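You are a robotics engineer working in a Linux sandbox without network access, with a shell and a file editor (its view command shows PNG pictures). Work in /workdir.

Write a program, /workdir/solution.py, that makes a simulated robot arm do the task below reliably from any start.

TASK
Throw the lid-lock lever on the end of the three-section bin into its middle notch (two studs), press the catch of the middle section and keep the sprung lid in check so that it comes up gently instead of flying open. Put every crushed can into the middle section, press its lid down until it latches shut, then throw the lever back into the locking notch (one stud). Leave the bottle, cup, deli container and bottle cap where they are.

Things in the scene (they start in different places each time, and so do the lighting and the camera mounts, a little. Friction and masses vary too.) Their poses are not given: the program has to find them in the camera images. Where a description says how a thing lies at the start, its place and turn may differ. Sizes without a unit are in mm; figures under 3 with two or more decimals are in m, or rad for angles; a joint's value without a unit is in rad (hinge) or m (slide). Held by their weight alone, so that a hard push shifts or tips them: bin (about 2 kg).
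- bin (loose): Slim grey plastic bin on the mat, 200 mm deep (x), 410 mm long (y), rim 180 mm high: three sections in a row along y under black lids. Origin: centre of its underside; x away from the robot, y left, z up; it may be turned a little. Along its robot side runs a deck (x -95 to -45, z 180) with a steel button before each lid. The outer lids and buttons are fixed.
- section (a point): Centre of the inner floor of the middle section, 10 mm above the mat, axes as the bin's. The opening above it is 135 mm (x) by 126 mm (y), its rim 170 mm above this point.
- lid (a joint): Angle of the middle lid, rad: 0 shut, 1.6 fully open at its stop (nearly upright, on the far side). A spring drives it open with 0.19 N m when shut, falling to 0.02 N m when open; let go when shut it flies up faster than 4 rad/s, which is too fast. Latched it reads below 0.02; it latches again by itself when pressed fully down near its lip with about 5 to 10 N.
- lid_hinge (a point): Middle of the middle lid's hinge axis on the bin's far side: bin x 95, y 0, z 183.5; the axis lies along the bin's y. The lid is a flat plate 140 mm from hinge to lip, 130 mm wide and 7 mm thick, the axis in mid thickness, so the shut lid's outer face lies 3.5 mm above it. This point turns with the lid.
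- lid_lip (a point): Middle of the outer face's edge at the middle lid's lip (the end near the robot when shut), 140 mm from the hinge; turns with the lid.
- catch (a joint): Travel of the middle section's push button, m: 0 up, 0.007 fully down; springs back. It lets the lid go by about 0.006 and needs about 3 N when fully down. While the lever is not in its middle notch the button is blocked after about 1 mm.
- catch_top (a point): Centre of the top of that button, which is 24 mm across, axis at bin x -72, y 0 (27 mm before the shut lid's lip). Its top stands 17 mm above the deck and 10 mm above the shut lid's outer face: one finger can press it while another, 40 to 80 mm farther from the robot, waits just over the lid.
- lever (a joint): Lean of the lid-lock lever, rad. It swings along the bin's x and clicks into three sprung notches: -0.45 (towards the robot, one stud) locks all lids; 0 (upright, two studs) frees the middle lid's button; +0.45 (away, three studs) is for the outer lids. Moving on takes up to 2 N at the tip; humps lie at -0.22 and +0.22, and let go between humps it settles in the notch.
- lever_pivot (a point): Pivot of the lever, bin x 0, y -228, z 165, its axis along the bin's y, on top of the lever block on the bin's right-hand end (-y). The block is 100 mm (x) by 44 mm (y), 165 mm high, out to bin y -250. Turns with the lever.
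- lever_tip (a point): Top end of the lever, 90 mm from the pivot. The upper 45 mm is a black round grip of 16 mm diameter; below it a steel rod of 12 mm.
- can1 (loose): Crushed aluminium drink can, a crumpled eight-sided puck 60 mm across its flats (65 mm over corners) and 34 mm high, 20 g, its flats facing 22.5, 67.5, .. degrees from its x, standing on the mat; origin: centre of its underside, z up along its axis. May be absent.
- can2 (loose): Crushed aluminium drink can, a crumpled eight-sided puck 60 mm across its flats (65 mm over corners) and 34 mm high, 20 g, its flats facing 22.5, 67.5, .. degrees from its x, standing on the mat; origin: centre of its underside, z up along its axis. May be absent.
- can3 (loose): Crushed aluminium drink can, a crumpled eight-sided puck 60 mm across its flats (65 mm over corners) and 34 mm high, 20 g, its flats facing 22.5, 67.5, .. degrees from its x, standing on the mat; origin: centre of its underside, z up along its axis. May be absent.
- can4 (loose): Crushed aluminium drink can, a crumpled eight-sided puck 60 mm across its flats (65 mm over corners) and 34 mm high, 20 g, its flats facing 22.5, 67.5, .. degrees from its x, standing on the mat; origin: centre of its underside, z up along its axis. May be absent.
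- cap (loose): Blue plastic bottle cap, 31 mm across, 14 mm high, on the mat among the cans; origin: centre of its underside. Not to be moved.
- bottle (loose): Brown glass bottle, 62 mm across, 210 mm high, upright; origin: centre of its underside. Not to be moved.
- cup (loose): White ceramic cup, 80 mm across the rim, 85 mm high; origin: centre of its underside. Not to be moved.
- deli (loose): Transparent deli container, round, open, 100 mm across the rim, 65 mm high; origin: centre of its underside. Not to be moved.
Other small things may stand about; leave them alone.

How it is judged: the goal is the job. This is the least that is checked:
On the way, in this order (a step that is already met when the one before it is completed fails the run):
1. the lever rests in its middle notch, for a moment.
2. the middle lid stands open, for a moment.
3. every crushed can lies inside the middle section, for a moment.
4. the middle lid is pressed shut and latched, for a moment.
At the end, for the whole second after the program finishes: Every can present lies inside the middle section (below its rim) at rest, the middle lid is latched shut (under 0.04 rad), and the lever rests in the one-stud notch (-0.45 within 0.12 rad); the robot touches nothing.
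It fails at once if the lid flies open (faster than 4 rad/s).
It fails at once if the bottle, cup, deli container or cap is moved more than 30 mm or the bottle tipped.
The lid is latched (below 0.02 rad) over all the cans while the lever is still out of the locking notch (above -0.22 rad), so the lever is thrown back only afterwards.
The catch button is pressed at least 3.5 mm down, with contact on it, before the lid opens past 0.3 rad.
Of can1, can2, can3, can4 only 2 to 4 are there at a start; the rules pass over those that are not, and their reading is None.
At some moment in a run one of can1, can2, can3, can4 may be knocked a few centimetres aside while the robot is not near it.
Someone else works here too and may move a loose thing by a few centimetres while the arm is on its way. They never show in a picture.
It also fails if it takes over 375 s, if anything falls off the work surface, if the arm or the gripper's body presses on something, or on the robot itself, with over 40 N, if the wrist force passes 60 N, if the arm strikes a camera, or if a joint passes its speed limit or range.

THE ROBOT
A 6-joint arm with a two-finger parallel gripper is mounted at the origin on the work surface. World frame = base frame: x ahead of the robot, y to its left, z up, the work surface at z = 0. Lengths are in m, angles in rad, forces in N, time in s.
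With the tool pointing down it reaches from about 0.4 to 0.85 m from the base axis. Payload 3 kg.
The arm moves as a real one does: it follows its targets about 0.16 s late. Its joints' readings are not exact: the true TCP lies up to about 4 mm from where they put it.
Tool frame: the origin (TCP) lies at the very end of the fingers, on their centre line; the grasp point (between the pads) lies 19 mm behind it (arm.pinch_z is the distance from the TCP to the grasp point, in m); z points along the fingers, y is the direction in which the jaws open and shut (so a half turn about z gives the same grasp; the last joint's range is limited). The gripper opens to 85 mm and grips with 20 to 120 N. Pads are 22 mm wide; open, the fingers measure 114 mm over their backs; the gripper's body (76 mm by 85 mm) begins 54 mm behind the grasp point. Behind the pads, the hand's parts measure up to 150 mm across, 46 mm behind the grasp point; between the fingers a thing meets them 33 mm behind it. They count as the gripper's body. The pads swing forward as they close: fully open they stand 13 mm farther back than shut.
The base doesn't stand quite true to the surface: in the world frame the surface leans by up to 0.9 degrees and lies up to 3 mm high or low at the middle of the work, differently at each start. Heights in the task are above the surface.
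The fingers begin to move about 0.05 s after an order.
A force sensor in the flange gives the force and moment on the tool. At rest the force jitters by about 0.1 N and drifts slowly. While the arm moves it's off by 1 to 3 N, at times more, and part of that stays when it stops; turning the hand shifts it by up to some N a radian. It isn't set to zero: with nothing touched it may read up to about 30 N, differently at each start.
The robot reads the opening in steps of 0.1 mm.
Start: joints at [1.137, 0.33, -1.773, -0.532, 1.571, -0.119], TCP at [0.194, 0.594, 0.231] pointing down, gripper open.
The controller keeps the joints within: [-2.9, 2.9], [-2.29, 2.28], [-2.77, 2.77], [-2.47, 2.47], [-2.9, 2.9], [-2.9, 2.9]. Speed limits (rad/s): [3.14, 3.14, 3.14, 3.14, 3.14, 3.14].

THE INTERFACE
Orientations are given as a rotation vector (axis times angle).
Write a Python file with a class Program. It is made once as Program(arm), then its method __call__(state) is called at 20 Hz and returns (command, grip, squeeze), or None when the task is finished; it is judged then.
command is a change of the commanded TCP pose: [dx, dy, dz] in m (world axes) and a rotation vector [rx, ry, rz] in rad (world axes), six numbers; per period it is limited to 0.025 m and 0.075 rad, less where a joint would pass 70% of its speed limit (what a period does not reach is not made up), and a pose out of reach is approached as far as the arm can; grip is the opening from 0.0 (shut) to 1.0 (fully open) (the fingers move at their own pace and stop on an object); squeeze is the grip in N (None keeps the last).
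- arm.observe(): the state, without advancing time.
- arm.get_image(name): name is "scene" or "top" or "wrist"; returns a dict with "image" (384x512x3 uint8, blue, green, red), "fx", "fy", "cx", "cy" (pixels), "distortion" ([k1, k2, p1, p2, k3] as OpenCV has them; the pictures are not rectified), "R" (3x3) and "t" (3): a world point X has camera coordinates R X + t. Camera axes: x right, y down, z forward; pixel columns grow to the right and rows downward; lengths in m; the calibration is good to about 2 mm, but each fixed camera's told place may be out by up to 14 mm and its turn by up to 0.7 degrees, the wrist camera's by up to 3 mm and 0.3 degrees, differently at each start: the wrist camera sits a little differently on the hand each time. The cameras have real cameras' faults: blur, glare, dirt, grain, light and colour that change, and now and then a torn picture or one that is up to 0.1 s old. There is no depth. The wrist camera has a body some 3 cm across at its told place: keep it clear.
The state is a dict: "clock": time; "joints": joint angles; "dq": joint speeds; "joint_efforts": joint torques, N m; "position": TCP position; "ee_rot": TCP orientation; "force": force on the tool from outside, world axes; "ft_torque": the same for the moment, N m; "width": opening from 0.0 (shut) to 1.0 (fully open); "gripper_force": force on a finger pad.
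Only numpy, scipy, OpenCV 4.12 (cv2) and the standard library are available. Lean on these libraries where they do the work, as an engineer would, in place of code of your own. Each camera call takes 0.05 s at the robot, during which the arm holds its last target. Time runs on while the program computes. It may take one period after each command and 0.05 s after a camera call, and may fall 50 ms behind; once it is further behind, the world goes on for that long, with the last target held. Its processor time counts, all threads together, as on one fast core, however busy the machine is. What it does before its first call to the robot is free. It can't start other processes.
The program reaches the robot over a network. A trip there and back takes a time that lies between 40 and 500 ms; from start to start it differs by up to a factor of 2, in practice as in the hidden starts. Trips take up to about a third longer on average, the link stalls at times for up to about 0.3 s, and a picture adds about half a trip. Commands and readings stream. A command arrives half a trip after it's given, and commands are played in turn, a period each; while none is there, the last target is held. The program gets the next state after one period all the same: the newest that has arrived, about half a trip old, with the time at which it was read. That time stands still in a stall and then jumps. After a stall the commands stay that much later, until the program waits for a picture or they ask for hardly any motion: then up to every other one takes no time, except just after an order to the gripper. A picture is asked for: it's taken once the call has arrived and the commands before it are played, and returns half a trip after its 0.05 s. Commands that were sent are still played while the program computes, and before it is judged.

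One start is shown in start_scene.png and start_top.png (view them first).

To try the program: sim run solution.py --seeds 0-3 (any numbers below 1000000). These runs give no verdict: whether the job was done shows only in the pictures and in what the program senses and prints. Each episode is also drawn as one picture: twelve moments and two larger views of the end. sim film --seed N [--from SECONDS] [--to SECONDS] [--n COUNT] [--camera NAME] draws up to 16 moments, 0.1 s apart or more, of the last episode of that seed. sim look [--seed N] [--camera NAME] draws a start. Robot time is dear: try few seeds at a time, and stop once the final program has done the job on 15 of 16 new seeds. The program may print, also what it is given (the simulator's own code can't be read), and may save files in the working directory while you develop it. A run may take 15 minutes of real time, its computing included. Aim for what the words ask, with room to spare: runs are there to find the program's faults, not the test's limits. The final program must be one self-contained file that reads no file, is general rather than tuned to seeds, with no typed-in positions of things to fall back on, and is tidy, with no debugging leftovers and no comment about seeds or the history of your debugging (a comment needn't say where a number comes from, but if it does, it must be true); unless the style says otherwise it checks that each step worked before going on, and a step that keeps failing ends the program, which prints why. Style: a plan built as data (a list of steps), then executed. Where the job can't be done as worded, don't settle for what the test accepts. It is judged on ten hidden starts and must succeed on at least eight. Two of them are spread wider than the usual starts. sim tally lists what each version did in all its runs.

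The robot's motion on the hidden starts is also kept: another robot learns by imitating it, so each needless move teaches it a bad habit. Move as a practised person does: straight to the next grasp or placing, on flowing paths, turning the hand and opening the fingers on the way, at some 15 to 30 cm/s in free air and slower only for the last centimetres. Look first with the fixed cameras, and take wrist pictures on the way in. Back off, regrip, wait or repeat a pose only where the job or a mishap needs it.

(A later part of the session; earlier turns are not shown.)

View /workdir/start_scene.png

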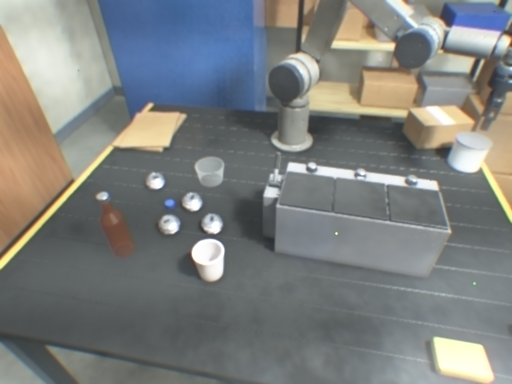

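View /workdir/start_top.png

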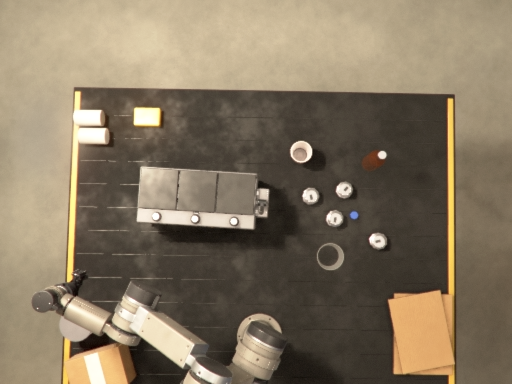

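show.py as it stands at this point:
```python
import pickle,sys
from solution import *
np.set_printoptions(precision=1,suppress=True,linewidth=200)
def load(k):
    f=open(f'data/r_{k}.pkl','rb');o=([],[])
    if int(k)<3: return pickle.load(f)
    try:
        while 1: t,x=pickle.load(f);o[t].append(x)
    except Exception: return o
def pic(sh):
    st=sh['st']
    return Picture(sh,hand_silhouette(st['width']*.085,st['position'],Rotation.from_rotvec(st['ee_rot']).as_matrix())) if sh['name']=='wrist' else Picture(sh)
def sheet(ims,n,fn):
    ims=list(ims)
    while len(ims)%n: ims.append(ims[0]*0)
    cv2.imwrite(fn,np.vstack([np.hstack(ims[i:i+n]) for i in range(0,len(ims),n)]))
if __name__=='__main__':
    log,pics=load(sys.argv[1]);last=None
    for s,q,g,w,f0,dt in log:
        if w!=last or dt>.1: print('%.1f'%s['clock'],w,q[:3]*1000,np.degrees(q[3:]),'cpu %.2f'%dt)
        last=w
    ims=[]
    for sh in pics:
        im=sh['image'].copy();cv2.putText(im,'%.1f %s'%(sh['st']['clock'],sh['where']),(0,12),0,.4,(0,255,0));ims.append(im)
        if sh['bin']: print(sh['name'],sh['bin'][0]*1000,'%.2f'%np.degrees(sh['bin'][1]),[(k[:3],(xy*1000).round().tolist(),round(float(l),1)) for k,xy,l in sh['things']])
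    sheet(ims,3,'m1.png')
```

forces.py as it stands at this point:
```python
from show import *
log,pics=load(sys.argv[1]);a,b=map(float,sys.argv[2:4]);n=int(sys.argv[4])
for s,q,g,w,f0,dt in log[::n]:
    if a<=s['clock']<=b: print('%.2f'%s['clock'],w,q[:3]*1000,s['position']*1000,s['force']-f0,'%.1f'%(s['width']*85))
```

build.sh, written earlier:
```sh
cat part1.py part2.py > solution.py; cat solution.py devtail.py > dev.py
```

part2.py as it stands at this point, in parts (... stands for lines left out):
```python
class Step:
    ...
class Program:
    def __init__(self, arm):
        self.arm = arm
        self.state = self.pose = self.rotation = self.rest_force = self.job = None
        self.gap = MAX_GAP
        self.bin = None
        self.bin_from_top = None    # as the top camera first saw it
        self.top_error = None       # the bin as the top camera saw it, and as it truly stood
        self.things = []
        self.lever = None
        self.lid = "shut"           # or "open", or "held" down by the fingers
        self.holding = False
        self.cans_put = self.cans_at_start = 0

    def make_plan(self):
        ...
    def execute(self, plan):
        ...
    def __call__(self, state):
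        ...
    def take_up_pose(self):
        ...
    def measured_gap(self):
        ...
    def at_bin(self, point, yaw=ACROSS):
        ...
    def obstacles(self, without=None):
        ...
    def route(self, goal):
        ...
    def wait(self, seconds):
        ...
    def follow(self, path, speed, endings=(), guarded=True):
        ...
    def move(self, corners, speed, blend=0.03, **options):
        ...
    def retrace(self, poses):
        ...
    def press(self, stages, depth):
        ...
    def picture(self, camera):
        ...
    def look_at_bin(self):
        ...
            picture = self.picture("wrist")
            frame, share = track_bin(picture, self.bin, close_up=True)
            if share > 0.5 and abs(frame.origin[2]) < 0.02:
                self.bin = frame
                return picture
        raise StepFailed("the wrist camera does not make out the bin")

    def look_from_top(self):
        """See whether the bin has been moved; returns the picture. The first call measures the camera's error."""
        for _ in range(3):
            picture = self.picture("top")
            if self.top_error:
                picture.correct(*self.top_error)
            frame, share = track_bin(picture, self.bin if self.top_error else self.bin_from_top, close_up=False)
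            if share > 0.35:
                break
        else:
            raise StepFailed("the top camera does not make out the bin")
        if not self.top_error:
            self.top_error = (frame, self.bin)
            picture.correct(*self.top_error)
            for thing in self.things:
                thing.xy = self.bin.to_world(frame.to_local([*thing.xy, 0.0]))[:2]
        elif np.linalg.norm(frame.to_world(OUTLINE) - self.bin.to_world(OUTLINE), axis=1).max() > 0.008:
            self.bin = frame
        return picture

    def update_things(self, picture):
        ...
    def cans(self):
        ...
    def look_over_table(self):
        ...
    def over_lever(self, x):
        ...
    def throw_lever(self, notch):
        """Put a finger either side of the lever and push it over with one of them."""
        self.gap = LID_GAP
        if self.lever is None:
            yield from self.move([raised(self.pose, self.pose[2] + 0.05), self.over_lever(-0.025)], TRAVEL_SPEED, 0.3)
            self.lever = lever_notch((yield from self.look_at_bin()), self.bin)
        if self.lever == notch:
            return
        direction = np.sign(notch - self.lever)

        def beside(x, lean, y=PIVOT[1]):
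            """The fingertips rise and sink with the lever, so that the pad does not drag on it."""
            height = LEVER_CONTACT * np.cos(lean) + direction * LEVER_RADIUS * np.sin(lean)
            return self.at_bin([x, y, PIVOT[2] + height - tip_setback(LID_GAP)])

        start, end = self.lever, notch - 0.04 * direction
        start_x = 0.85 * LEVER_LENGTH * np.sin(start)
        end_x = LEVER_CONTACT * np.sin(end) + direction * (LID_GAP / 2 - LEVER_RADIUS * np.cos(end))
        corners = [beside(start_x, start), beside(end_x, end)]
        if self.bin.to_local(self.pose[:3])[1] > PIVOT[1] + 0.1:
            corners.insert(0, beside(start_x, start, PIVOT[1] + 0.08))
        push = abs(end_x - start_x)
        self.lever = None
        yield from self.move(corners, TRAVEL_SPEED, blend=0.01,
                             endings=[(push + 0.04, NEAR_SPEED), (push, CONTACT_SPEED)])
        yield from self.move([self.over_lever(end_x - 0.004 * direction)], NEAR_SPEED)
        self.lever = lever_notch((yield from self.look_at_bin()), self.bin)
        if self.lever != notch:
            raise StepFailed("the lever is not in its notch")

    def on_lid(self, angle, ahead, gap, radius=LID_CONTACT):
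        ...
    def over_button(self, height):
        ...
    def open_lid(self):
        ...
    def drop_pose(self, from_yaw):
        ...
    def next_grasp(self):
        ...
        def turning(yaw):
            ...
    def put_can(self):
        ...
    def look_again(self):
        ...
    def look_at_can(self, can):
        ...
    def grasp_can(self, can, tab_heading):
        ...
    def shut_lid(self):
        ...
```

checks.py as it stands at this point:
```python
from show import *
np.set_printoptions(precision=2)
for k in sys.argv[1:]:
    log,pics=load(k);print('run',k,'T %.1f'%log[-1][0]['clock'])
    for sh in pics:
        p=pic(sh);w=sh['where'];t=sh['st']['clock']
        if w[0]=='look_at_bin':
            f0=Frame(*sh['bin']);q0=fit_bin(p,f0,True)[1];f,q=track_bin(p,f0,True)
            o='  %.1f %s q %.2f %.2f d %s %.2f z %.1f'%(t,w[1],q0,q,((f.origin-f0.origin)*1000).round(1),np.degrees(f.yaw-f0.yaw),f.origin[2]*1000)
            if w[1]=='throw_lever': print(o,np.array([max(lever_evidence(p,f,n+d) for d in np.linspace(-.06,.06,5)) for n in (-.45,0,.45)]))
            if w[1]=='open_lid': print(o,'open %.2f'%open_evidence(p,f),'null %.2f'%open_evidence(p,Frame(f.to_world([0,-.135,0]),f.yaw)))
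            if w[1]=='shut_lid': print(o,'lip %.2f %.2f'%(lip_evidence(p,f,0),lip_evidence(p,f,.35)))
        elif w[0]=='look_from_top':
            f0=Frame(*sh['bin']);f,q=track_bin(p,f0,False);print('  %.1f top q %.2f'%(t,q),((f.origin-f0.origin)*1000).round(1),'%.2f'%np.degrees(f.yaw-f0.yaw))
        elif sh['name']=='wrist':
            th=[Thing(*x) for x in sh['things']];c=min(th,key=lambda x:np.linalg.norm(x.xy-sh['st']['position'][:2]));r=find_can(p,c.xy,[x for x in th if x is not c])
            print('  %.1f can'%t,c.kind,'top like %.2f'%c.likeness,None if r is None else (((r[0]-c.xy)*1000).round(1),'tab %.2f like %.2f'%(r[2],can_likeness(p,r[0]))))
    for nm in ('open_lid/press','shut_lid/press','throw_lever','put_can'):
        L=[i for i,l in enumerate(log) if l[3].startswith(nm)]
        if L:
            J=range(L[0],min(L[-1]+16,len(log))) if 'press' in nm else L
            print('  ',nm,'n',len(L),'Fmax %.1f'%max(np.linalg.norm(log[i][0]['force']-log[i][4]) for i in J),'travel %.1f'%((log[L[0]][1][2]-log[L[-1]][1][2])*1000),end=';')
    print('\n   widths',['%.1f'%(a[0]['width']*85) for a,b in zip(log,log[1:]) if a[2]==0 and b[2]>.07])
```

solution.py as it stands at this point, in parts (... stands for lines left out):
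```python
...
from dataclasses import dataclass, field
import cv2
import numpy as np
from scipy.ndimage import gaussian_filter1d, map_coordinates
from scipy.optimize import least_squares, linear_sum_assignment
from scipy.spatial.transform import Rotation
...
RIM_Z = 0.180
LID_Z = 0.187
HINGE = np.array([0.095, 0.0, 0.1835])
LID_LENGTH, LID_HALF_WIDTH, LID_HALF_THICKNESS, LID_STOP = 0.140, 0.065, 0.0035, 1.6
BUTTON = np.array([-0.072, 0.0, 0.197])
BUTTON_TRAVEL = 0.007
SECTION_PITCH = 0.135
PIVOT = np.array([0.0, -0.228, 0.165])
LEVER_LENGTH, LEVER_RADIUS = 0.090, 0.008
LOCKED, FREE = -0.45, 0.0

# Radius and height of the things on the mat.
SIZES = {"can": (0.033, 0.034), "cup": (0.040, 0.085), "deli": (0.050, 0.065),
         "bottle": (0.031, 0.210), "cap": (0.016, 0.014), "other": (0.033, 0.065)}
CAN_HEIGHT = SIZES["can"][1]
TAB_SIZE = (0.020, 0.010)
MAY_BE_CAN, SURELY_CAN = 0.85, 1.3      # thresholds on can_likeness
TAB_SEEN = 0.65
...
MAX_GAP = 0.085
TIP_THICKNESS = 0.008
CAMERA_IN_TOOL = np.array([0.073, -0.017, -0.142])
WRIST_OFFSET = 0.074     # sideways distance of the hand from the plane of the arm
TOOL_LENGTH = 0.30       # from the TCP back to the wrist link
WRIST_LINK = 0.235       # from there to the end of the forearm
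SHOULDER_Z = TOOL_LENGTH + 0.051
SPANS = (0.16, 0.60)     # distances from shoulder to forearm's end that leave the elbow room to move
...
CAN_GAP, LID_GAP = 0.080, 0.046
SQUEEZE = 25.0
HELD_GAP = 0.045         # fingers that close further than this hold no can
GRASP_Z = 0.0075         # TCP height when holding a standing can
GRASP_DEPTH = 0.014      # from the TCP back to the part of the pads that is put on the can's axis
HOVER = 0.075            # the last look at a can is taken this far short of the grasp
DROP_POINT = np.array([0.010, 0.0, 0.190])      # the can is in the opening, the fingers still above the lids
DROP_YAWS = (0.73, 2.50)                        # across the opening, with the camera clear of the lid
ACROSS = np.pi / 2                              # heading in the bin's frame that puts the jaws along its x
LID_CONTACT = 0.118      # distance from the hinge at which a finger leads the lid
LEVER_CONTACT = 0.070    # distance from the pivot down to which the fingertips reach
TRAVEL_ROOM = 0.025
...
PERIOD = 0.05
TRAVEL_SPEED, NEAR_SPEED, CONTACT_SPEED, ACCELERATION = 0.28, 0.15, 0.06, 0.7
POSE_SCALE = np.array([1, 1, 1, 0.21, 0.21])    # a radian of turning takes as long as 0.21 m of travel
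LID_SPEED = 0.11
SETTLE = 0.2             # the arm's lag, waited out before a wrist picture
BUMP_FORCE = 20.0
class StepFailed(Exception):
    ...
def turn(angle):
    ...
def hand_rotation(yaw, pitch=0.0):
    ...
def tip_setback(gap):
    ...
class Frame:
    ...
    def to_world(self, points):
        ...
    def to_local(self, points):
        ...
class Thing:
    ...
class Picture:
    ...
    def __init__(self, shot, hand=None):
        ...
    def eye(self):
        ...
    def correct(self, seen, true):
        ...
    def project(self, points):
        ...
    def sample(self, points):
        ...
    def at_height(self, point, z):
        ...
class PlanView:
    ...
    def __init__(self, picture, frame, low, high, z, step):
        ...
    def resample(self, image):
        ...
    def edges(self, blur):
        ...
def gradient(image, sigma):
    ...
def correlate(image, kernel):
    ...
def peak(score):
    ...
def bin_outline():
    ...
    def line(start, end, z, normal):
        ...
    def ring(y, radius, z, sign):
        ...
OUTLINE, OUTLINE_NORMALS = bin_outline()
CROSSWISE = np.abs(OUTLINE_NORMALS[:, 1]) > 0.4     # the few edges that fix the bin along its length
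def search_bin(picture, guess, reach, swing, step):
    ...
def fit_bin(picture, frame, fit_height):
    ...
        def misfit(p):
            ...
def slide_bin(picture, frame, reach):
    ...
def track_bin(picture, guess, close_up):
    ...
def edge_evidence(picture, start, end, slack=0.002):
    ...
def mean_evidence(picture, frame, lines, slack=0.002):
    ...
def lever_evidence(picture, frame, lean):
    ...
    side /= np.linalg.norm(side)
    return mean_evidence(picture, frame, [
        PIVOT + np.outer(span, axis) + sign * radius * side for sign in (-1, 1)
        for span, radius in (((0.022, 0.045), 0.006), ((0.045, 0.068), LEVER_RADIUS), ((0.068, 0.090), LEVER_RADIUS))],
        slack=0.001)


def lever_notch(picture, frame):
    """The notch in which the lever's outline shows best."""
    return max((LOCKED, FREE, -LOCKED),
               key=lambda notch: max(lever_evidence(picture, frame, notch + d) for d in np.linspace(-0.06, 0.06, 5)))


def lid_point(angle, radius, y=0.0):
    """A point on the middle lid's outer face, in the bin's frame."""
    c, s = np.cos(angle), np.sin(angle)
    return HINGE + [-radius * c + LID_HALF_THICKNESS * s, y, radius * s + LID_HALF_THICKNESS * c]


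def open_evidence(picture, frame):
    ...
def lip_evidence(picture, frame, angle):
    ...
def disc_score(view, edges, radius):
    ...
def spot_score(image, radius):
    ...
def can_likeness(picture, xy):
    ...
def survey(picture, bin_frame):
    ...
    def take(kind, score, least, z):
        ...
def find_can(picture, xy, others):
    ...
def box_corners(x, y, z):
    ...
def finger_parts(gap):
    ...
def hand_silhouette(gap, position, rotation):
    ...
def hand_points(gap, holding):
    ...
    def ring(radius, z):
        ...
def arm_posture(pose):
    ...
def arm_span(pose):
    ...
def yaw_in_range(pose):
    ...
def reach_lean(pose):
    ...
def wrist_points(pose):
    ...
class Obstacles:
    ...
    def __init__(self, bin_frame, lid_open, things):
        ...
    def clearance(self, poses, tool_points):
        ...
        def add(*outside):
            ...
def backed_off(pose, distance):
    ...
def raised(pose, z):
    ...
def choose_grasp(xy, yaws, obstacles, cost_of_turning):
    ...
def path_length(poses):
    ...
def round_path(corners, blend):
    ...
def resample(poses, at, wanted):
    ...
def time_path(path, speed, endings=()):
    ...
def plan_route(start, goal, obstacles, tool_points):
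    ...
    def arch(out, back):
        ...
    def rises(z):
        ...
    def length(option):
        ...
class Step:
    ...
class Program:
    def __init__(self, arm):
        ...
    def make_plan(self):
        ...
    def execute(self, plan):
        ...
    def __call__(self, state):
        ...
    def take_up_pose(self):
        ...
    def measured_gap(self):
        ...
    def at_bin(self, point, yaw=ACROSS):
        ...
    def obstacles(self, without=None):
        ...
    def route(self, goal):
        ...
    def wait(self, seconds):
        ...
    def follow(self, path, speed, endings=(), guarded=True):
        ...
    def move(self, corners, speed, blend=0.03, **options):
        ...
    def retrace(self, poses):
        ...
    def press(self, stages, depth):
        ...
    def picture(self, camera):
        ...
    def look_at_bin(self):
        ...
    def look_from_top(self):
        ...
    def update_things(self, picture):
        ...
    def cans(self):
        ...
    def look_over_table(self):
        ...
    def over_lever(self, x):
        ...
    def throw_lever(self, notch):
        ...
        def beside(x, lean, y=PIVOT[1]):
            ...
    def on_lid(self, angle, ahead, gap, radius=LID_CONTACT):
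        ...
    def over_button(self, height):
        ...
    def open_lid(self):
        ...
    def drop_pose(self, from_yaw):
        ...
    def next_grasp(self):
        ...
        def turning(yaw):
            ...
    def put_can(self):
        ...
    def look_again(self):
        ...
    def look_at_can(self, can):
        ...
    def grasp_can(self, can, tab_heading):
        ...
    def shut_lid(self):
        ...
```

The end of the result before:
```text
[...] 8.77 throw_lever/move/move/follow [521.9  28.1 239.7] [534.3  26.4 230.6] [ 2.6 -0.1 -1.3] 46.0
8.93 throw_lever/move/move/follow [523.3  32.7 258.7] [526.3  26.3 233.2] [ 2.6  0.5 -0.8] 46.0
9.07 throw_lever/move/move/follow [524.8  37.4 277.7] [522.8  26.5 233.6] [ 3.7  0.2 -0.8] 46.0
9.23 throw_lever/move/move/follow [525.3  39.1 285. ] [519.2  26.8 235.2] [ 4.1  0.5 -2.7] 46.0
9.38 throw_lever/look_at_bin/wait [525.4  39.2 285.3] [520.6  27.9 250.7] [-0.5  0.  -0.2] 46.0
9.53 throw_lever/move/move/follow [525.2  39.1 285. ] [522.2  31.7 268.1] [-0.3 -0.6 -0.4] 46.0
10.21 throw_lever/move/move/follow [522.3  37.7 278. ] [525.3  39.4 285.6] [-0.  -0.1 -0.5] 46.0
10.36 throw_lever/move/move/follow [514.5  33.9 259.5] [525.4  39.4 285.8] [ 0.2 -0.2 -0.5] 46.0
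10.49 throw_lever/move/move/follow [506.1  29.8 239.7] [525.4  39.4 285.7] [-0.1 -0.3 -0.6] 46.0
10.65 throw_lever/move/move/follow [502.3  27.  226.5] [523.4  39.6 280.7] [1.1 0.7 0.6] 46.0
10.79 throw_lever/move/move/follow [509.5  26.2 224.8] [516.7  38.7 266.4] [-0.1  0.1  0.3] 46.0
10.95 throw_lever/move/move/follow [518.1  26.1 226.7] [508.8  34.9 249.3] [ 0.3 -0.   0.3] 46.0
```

```bash
cd /workdir; python3 - <<'E'
s=open('part1.py').read()
def rep(a,b):
    global s
    assert a in s,a
    s=s.replace(a,b)
a=s.index("def lever_notch");b=s.index("def lid_point")
s=s[:a]+'''def lever_lean(picture, frame):
    """The lean at which the lever's outline shows best, and how clearly it does."""
    leans = np.arange(-0.7, 0.71, 0.025)
    evidence = gaussian_filter1d([lever_evidence(picture, frame, lean) for lean in leans], 0.7)
    return leans[np.argmax(evidence)], evidence.max()


'''+s[b:]
rep("LOCKED, FREE = -0.45, 0.0","LOCKED, FREE, IN_NOTCH = -0.45, 0.0, 0.09")
open('part1.py','w').write(s)
s=open('part2.py').read()
rep("self.lever = None\n        self.lid =","self.lever = None           # its lean, when known\n        self.lid =")
rep('''            self.lever = lever_notch((yield from self.look_at_bin()), self.bin)
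        if self.lever == notch:''','''            yield from self.look_at_lever()
        if abs(self.lever - notch) < IN_NOTCH:''')
rep('''        self.lever = lever_notch((yield from self.look_at_bin()), self.bin)
        if self.lever != notch:''','''        yield from self.look_at_lever()
        if abs(self.lever - notch) >= IN_NOTCH:''')
rep('''        end_x = LEVER_CONTACT * np.sin(end) +''','''        contact = LEVER_CONTACT if end * direction > 0 else LEVER_LENGTH
        end_x = contact * np.sin(end) +''')
rep('''    def look_from_top(self):''','''    def look_at_lever(self):
        for _ in range(2):
            lean, evidence = lever_lean((yield from self.look_at_bin()), self.bin)
            if evidence > 0.5:
                self.lever = lean
                return
        raise StepFailed("the wrist camera does not make out the lever")

    def look_from_top(self):''')
open('part2.py','w').write(s)
s=open('checks.py').read()
rep("if w[1]=='throw_lever': print(o,np.array([max(lever_evidence(p,f,n+d) for d in np.linspace(-.06,.06,5)) for n in (-.45,0,.45)]))","if w[1]=='look_at_lever': print(o,'lever %.2f ev %.2f'%lever_lean(p,f))")
open('checks.py','w').write(s)
E
sh build.sh; cat dev.py faults.py > devf.py;sim run devf.py --seeds 2; python3 checks.py 4;  python3 show.py 4 | grep -v "^wrist\|^top"; python3 -c "
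from show import *
sheet([p['image'] for p in load(4)[1] if p['name']=='wrist'],4,'m1.png')"
```

View /workdir/m1.png

```text
seed 2: ran (66.06 s, 2.08 s of it while the program computed)
  peaks (forces smoothed over 0.04 s; joint_speed as a share of its limit): {'wrist_N': 14.02, 'joint_speed': 0.44}; upsets: ['can1 was moved 19 mm at 37.4 s', 'can4 knocked at 56.6 s']
  printed:
    log 4
    Trying again to throw the lever into the middle notch: the lever is not in its notch
    Trying again to let the lid up gently: the lid stayed shut
    Trying again to put a can into the middle section: the can is not in the hand
    2 cans are in, the lid is latched and the lever is in its locking notch.
seed 2 drawn, picture: /workdir/pics/film_8_2.png
1 run
run 4 T 64.1
  4.2 look_at_lever q 0.31 0.86 d [-14.4  -9.1   1. ] 0.35 z 1.0 lever -0.45 ev 0.79
  7.2 look_at_lever q 0.81 0.81 d [-0.6  0.2 -0.7] 0.29 z 0.3 lever -0.22 ev 0.75
  9.8 look_at_lever q 0.80 0.80 d [0.2 0.  0. ] -0.07 z 0.3 lever 0.00 ev 0.74
  12.0 open_lid q 0.81 0.81 d [2.2 0.7 1.2] 0.06 z 1.5 open 0.29 null 0.21
  16.4 open_lid q 0.83 0.83 d [-0.3 -1.1 -1.7] 0.00 z -0.2 open 0.08 null 0.06
  18.4 look_at_lever q 0.79 0.79 d [-1.8  0.4  1.4] -0.19 z 1.1 lever 0.00 ev 0.65
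  20.6 open_lid q 0.81 0.81 d [2.  0.6 0.1] 0.18 z 1.3 open 0.27 null 0.28
  27.3 open_lid q 0.82 0.82 d [-0.  -1.2 -1.4] -0.11 z -0.2 open 0.68 null 0.27
  27.7 top q 0.67 [13.1  9.6  0. ] -0.43
  31.0 can can top like 3.01 (array([-3.5, -2. ]), 'tab 0.88 like 2.78')
  34.7 top q 0.71 [13.   8.9  0. ] -0.50
  38.3 can can top like 2.91 (array([11.5, -6.5]), 'tab 0.94 like 2.52')
  43.6 top q 0.63 [13.1  9.2  0. ] -0.47
  47.2 can can top like 1.00 (array([-3.5,  1. ]), 'tab 0.52 like 0.51')
  48.0 can can top like 1.00 (array([-0.5, -0.5]), 'tab 0.53 like 0.48')
  50.5 can can top like 0.00 (array([-3.5, -2. ]), 'tab 0.80 like 2.58')
  55.6 top q 0.59 [13.1  9.   0. ] -0.46
  61.0 shut_lid q 0.66 0.66 d [1.  1.1 2.1] 0.09 z 1.9 lip 0.77 0.75
  64.5 look_at_lever q 0.80 0.80 d [-2.9 -0.5 -0.7] -0.29 z 1.2 lever -0.45 ev 0.75
   open_lid/press n 56 Fmax 15.1 travel 8.5;   throw_lever n 208 Fmax 5.9 travel -55.9;   put_can n 459 Fmax 15.5 travel 157.2;
   widths ['45.4', '59.1', '59.3']
0.0 look_over_table/look_over_table [193.4 594.1 230.7] [72.  0.] cpu 0.74
0.7 throw_lever/move/move/follow [193.4 594.  231. ] [72.  0.] cpu 0.00
3.6 throw_lever/look_at_lever/look_at_bin/wait [521.1  48.5 285. ] [89.1  0. ] cpu 0.00
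3.8 throw_lever/move/move/follow [521.   48.4 284.7] [89.1  0. ] cpu 0.41
6.5 throw_lever/look_at_lever/look_at_bin/wait [540.5  39.  286. ] [89.5  0. ] cpu 0.00
6.7 throw_lever/move/move/follow [540.4  38.9 285.7] [89.5  0. ] cpu 0.13
9.1 throw_lever/look_at_lever/look_at_bin/wait [541.   39.2 285.3] [89.8  0. ] cpu 0.00
9.3 open_lid/move/move/follow [540.9  39.5 285.2] [89.8  0. ] cpu 0.12
11.3 open_lid/look_at_bin/wait [489.5 254.4 216.5] [89.7  0. ] cpu 0.00
11.5 open_lid/move/move/follow [489.6 254.5 216.2] [89.7  0. ] cpu 0.02
12.5 open_lid/press/move/move/follow [491.7 255.1 196.8] [89.8  0. ] cpu 0.00
12.8 open_lid/move/move/follow [491.8 255.1 201. ] [89.8  0. ] cpu 0.00
15.8 open_lid/look_at_bin/wait [586.5 204.7 347. ] [89.8  0. ] cpu 0.00
16.0 open_lid/throw_lever/move/move/follow [586.5 204.7 347.3] [89.8  0. ] cpu 0.04
17.8 open_lid/throw_lever/look_at_lever/look_at_bin/wait [510.6  38.9 284.8] [89.8  0. ] cpu 0.00
18.0 open_lid/move/move/follow [510.5  39.2 284.7] [89.8  0. ] cpu 0.13
19.9 open_lid/look_at_bin/wait [489.6 254.6 217.3] [89.6  0. ] cpu 0.00
20.1 open_lid/move/move/follow [489.7 254.6 217. ] [89.6  0. ] cpu 0.03
21.1 open_lid/press/press [491.6 255.  196.4] [89.8  0. ] cpu 0.00
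23.6 open_lid/move/move/follow [491.6 255.  188.6] [89.8  0. ] cpu 0.00
26.6 open_lid/look_at_bin/wait [586.4 204.6 346.8] [89.8  0. ] cpu 0.00
26.8 put_can/follow [586.4 204.6 347.1] [89.8  0. ] cpu 0.45
30.2 put_can/look_at_can/wait [619.8 -77.3  82.5] [134.8   0. ] cpu 0.00
30.4 put_can/grasp_can/wait [619.8 -77.3  82.5] [134.8   0. ] cpu 0.18
31.4 put_can/follow [619.8 -77.3  82.8] [134.8   0. ] cpu 0.14
31.7 put_can/look_again/follow [619.8 -77.3 104.7] [134.8   0. ] cpu 0.06
34.1 put_can/follow [546.6 253.5 310.2] [142.9   0. ] cpu 0.36
37.6 put_can/look_at_can/wait [ 437.4 -184.7   80.7] [97.9 12.6] cpu 0.00
37.6 put_can/grasp_can/grasp_can/follow [ 437.5 -184.8   80.4] [97.9 12.6] cpu 0.15
39.4 put_can/grasp_can/grasp_can/wait [ 451.2 -207.4    7.5] [92.5 12.6] cpu 0.00
39.7 put_can/follow [ 451.2 -207.3    7.8] [92.5 12.6] cpu 0.12
43.2 put_can/wait [546.6 253.5 189.8] [142.9   0. ] cpu 0.16
43.8 put_can/follow [546.6 253.5 190.2] [142.9  -0. ] cpu 0.35
46.6 put_can/look_at_can/wait [375.6 -23.5  80. ] [112.9 -25.2] cpu 0.00
46.8 put_can/look_at_can/wait [375.6 -23.5  80. ] [112.9 -25.2] cpu 0.18
47.5 put_can/follow [375.7 -23.7  80.3] [112.9 -25.2] cpu 0.17
49.8 put_can/look_at_can/wait [619.8 -77.3  82.5] [127.9   0. ] cpu 0.00
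50.0 put_can/grasp_can/grasp_can/follow [619.8 -77.3  82.2] [127.9   0. ] cpu 0.17
51.6 put_can/grasp_can/grasp_can/wait [616.3 -79.3   7.5] [127.5   0. ] cpu 0.00
51.9 put_can/follow [616.3 -79.3   7.8] [127.5   0. ] cpu 0.11
55.2 put_can/wait [546.6 253.5 189.8] [142.9   0. ] cpu 0.13
55.8 shut_lid/move/move/follow [546.6 253.5 190.2] [142.9   0. ] cpu 0.26
60.4 shut_lid/look_at_bin/wait [539.4 253.6 223.7] [89.7  0. ] cpu 0.00
60.5 throw_lever/move/move/follow [539.4 253.2 223.7] [89.7  0. ] cpu 0.20
63.9 throw_lever/look_at_lever/look_at_bin/wait [497.1  39.9 286.9] [89.8  0. ] cpu 0.00
64.1  [497.1  39.9 286.9] [89.8  0. ] cpu 0.15
```

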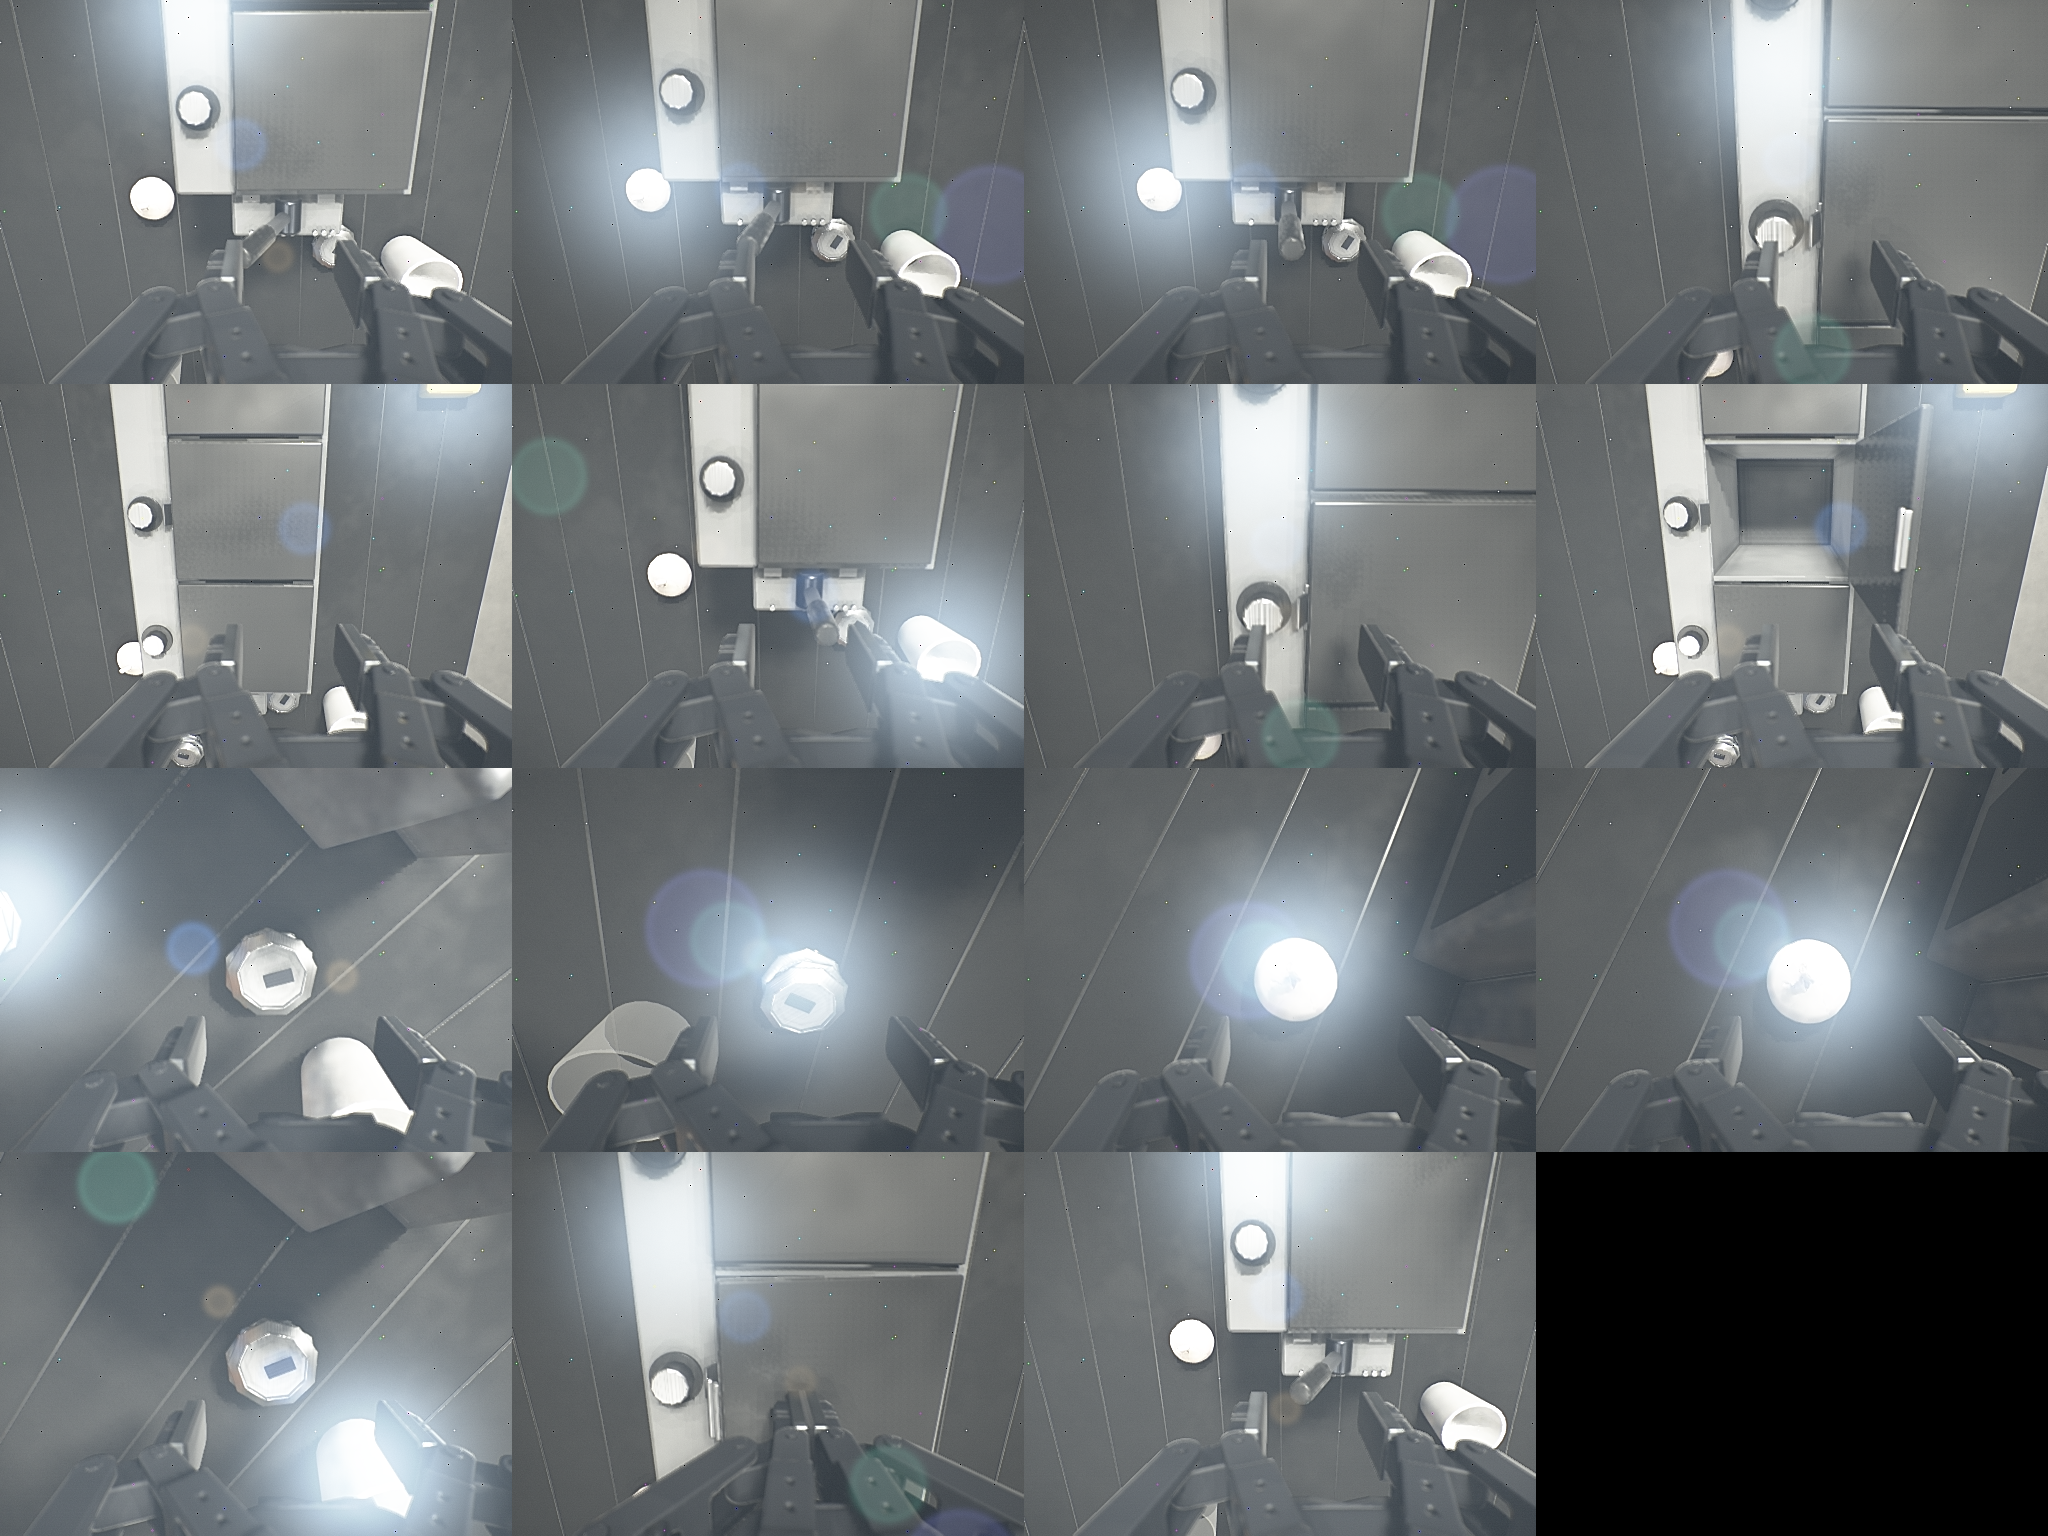

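```bash
cd /workdir; sim film --seed 2 --from 60 --to 63.3 --n 12; python3 forces.py 4 58.5 62.5 2; cat > t6.py <<'E'
from show import *
ims=[]
for k in (4,1,2):
    log,pics=load(k);sh=[p for p in pics if p['where'][:2]==['look_at_bin','shut_lid']][0];p=pic(sh);f,q=track_bin(p,Frame(*sh['bin']),True)
    print(f.to_local(p.eye)*1000,f.to_local(sh['st']['position'])*1000)
    im=cv2.resize(sh['image'][60:320,100:360],None,fx=2.5,fy=2.5,interpolation=cv2.INTER_CUBIC)
    for a,c in ((0,(0,255,0)),(.35,(0,0,255))):
        for y in np.linspace(-.065,.065,14): u=(p.project(f.to_world(lid_point(a,.14,y)))-[100,60]+.5)*2.5;cv2.circle(im,(int(u[0]),int(u[1])),1,c,-1)
    ims.append(im)
sheet(ims,3,'m2.png')
S=[l[0] for l in load(4)[0][::3]]
J=np.array([s['joints'] for s in S]);P=np.array([s['position'] for s in S]);Z=np.array([Rotation.from_rotvec(s['ee_rot']).as_matrix()[:,2] for s in S])
from scipy.optimize import least_squares
def f(p):
    W=P-p[5]*Z;c,s=np.cos(J[:,0]),np.sin(J[:,0]);r=W[:,0]*c+W[:,1]*s;lat=-W[:,0]*s+W[:,1]*c
    a=J[:,1];b=a-J[:,2];d=b+J[:,3]
    return np.r_[p[0]*np.sin(a)+p[1]*np.sin(b)+p[2]*np.sin(d)-r,p[3]+p[0]*np.cos(a)+p[1]*np.cos(b)+p[2]*np.cos(d)-W[:,2],lat-p[4]]
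o=least_squares(f,[.36,.31,.23,.35,.07,.3]);print(o.x*1000,np.abs(o.fun).max())
E
python3 t6.py
```

View /workdir/m2.png

View /workdir/pics/part_4_2.png

```text
picture: /workdir/pics/part_4_2.png
58.50 shut_lid/move/move/follow [593.6 253.2 291.7] [647.8 251.9 298.2] [ 0.2 -2.2  0.7] -0.0
58.61 shut_lid/move/move/follow [583.8 253.3 287. ] [636.5 251.6 297.8] [ 0.7 -1.   1.3] -0.0
58.71 shut_lid/move/move/follow [574.5 253.3 281.4] [625.7 251.6 296.8] [ 0.1 -1.5  0.7] -0.0
58.81 shut_lid/move/move/follow [565.7 253.4 274.9] [615.1 251.7 294.9] [-0.2 -0.8  1.1] -0.0
58.91 shut_lid/move/move/follow [557.6 253.4 267.7] [604.6 251.8 292.1] [ 0.4 -1.2  0.7] -0.0
59.01 shut_lid/move/move/follow [550.1 253.5 259.8] [594.5 251.9 288.3] [ 1.2 -1.3  0.1] -0.0
59.11 shut_lid/move/move/follow [543.5 253.5 251.2] [584.8 251.9 283.6] [ 1.  -1.2  0.4] -0.0
59.20 shut_lid/move/move/follow [537.6 253.6 242. ] [576.3 252.  278.5] [ 0.2 -0.8  1.1] -0.0
59.31 shut_lid/move/move/follow [532.6 253.6 232.3] [566.9 252.1 271.7] [ 0.8 -0.9  1.6] -0.0
59.39 shut_lid/move/move/follow [528.6 253.6 222.5] [560.1 252.2 265.7] [ 0.5 -1.9  1.3] -0.0
59.51 shut_lid/move/move/follow [526.3 253.6 215.1] [551.4 252.3 256.5] [ 0.4 -1.3  1.4] -0.0
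59.61 shut_lid/move/move/follow [524.7 253.6 209.4] [544.8 252.3 248. ] [ 1.3 -1.1  1.6] -0.0
59.71 shut_lid/move/move/follow [523.6 253.6 204.7] [539.  252.3 239. ] [ 0.2 -1.3  1.2] -0.0
59.81 shut_lid/move/move/follow [523.3 253.6 203.3] [534.3 252.4 231.4] [ 1.4 -1.7  0.8] -0.0
59.89 shut_lid/move/move/follow [524.2 253.6 204.5] [531.5 252.5 226.4] [ 1.3 -1.7  1.8] -0.0
60.01 shut_lid/move/move/follow [528.2 253.6 209.5] [528.1 252.8 217.8] [ 0.7 -1.5  0.9] -0.0
60.11 shut_lid/move/move/follow [534.4 253.6 217.4] [525.8 253.1 211.1] [ 0.9 -1.7  2. ] -0.0
60.21 shut_lid/move/move/follow [538.4 253.6 222.4] [524.4 253.4 206.7] [ 1.  -2.   2.2] -0.0
60.30 shut_lid/move/move/follow [539.4 253.6 223.7] [524.1 253.6 205.2] [ 0.4 -2.9  1.8] -0.0
60.41 shut_lid/look_at_bin/wait [539.4 253.6 223.7] [524.3 253.7 205.2] [-1.1 -2.4  1.5] 0.0
60.51 shut_lid/look_at_bin/wait [539.4 253.6 223.7] [527.8 254.9 210.1] [-1.  -1.   1.8] 0.0
61.14 throw_lever/move/move/follow [539.3 252.  223.8] [539.3 254.  223.8] [ 0.4 -0.3 -0.3] 0.0
61.22 throw_lever/move/move/follow [539.2 245.5 224.2] [539.4 253.9 223.8] [ 0.4 -0.2  0.1] 0.0
61.34 throw_lever/move/move/follow [539.  232.1 225.2] [539.4 253.8 223.9] [ 0.7  0.2 -0.1] 0.0
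61.44 throw_lever/move/move/follow [538.7 211.9 226.6] [539.5 253.7 223.9] [ 2.2 -1.1 -0.5] 5.9
61.54 throw_lever/move/move/follow [538.3 186.  228.5] [539.9 252.8 223.9] [ 1.6 -0.7 -0.3] 20.7
61.65 throw_lever/move/move/follow [537.8 158.6 230.4] [541.4 249.3 223.9] [ 2.9  0.6 -0.5] 36.8
61.73 throw_lever/move/move/follow [537.4 131.2 232.4] [541.1 241.8 224. ] [ 1.1  1.3 -0.4] 45.8
61.84 throw_lever/move/move/follow [537.  104.2 233.9] [539.8 225.1 224.9] [ 1.7  1.1 -0.2] 46.0
61.92 throw_lever/move/move/follow [536.9  81.7 234.1] [539.2 207.4 226.3] [ 0.9  0.3 -0.9] 46.0
62.04 throw_lever/move/move/follow [536.8  65.  234.1] [539.  178.  228.5] [ 1.3 -0.2 -1.7] 46.0
62.13 throw_lever/move/move/follow [536.8  50.3 234.1] [538.9 153.4 230.5] [ 0.5 -0.5 -1.9] 46.0
62.24 throw_lever/move/move/follow [536.5  37.  234.1] [539.  124.5 233. ] [ 1.7 -0.9 -1.6] 46.0
62.34 throw_lever/move/move/follow [533.8  29.4 233.9] [538.8 100.4 234.2] [ 1.3 -1.5 -1.4] 46.0
62.43 throw_lever/move/move/follow [528.6  27.  233.6] [538.5  81.5 234.5] [ 0.9 -0.4 -1.6] 46.0
[-16.4  74.  364.3] [  1.4  -0.2 222.5]
[-15.9  74.6 363.8] [  1.9   0.2 223.8]
[-20.7  50.8 363. ] [ -2.6 -23.2 222.5]
[361.9 314.8 232.  275.5  74.2 226.9] 2.0428658764615193e-11
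```

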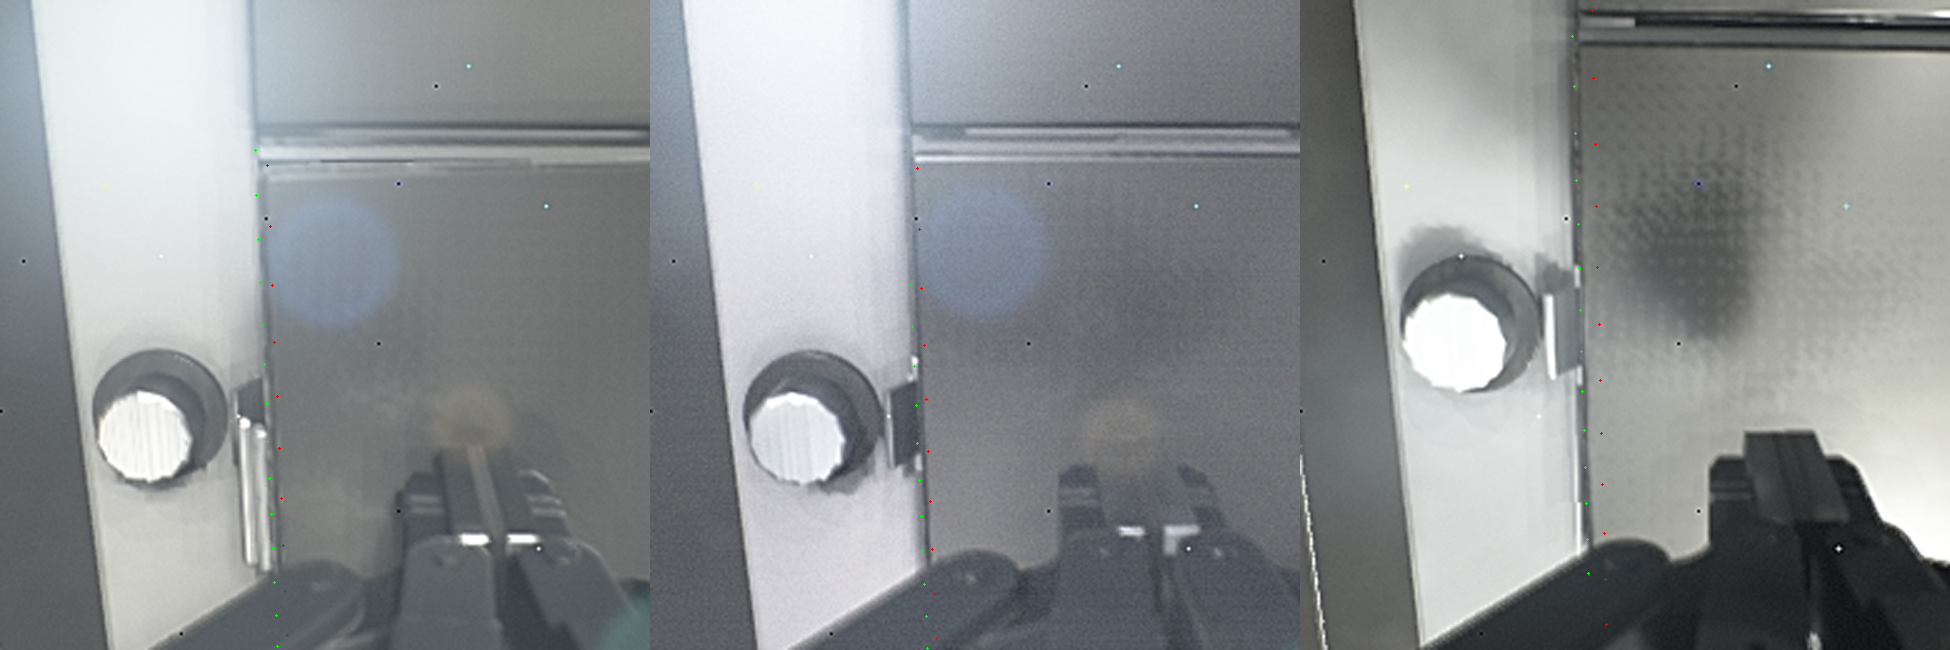

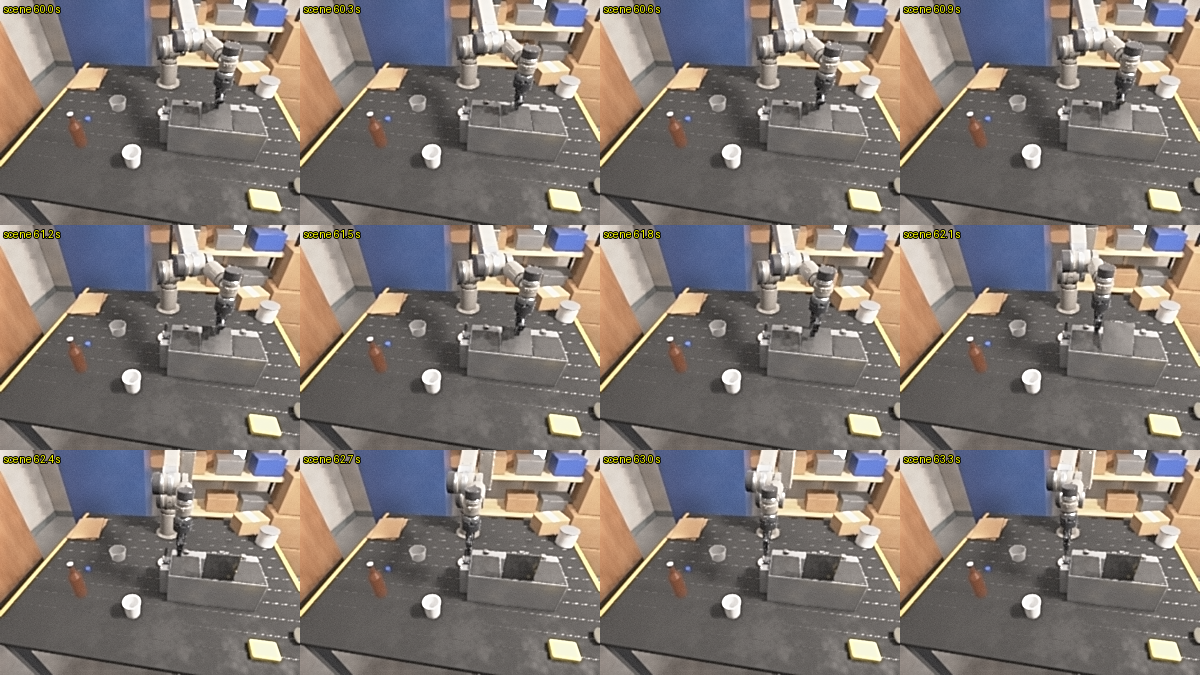

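```bash
cd /workdir; sim film --seed 2 --from 61.9 --to 62.4 --n 6 --camera top;sim film --seed 2 --from 61.9 --to 62.4 --n 6; python3 -c "
import cv2,numpy as np
a=cv2.imread('pics/part_5_2.png');b=cv2.imread('pics/part_6_2.png');print(a.shape,b.shape)"
```

View /workdir/pics/part_6_2.png

```text
picture: /workdir/pics/part_5_2.png
picture: /workdir/pics/part_6_2.png
(600, 1200, 3) (600, 1200, 3)
```

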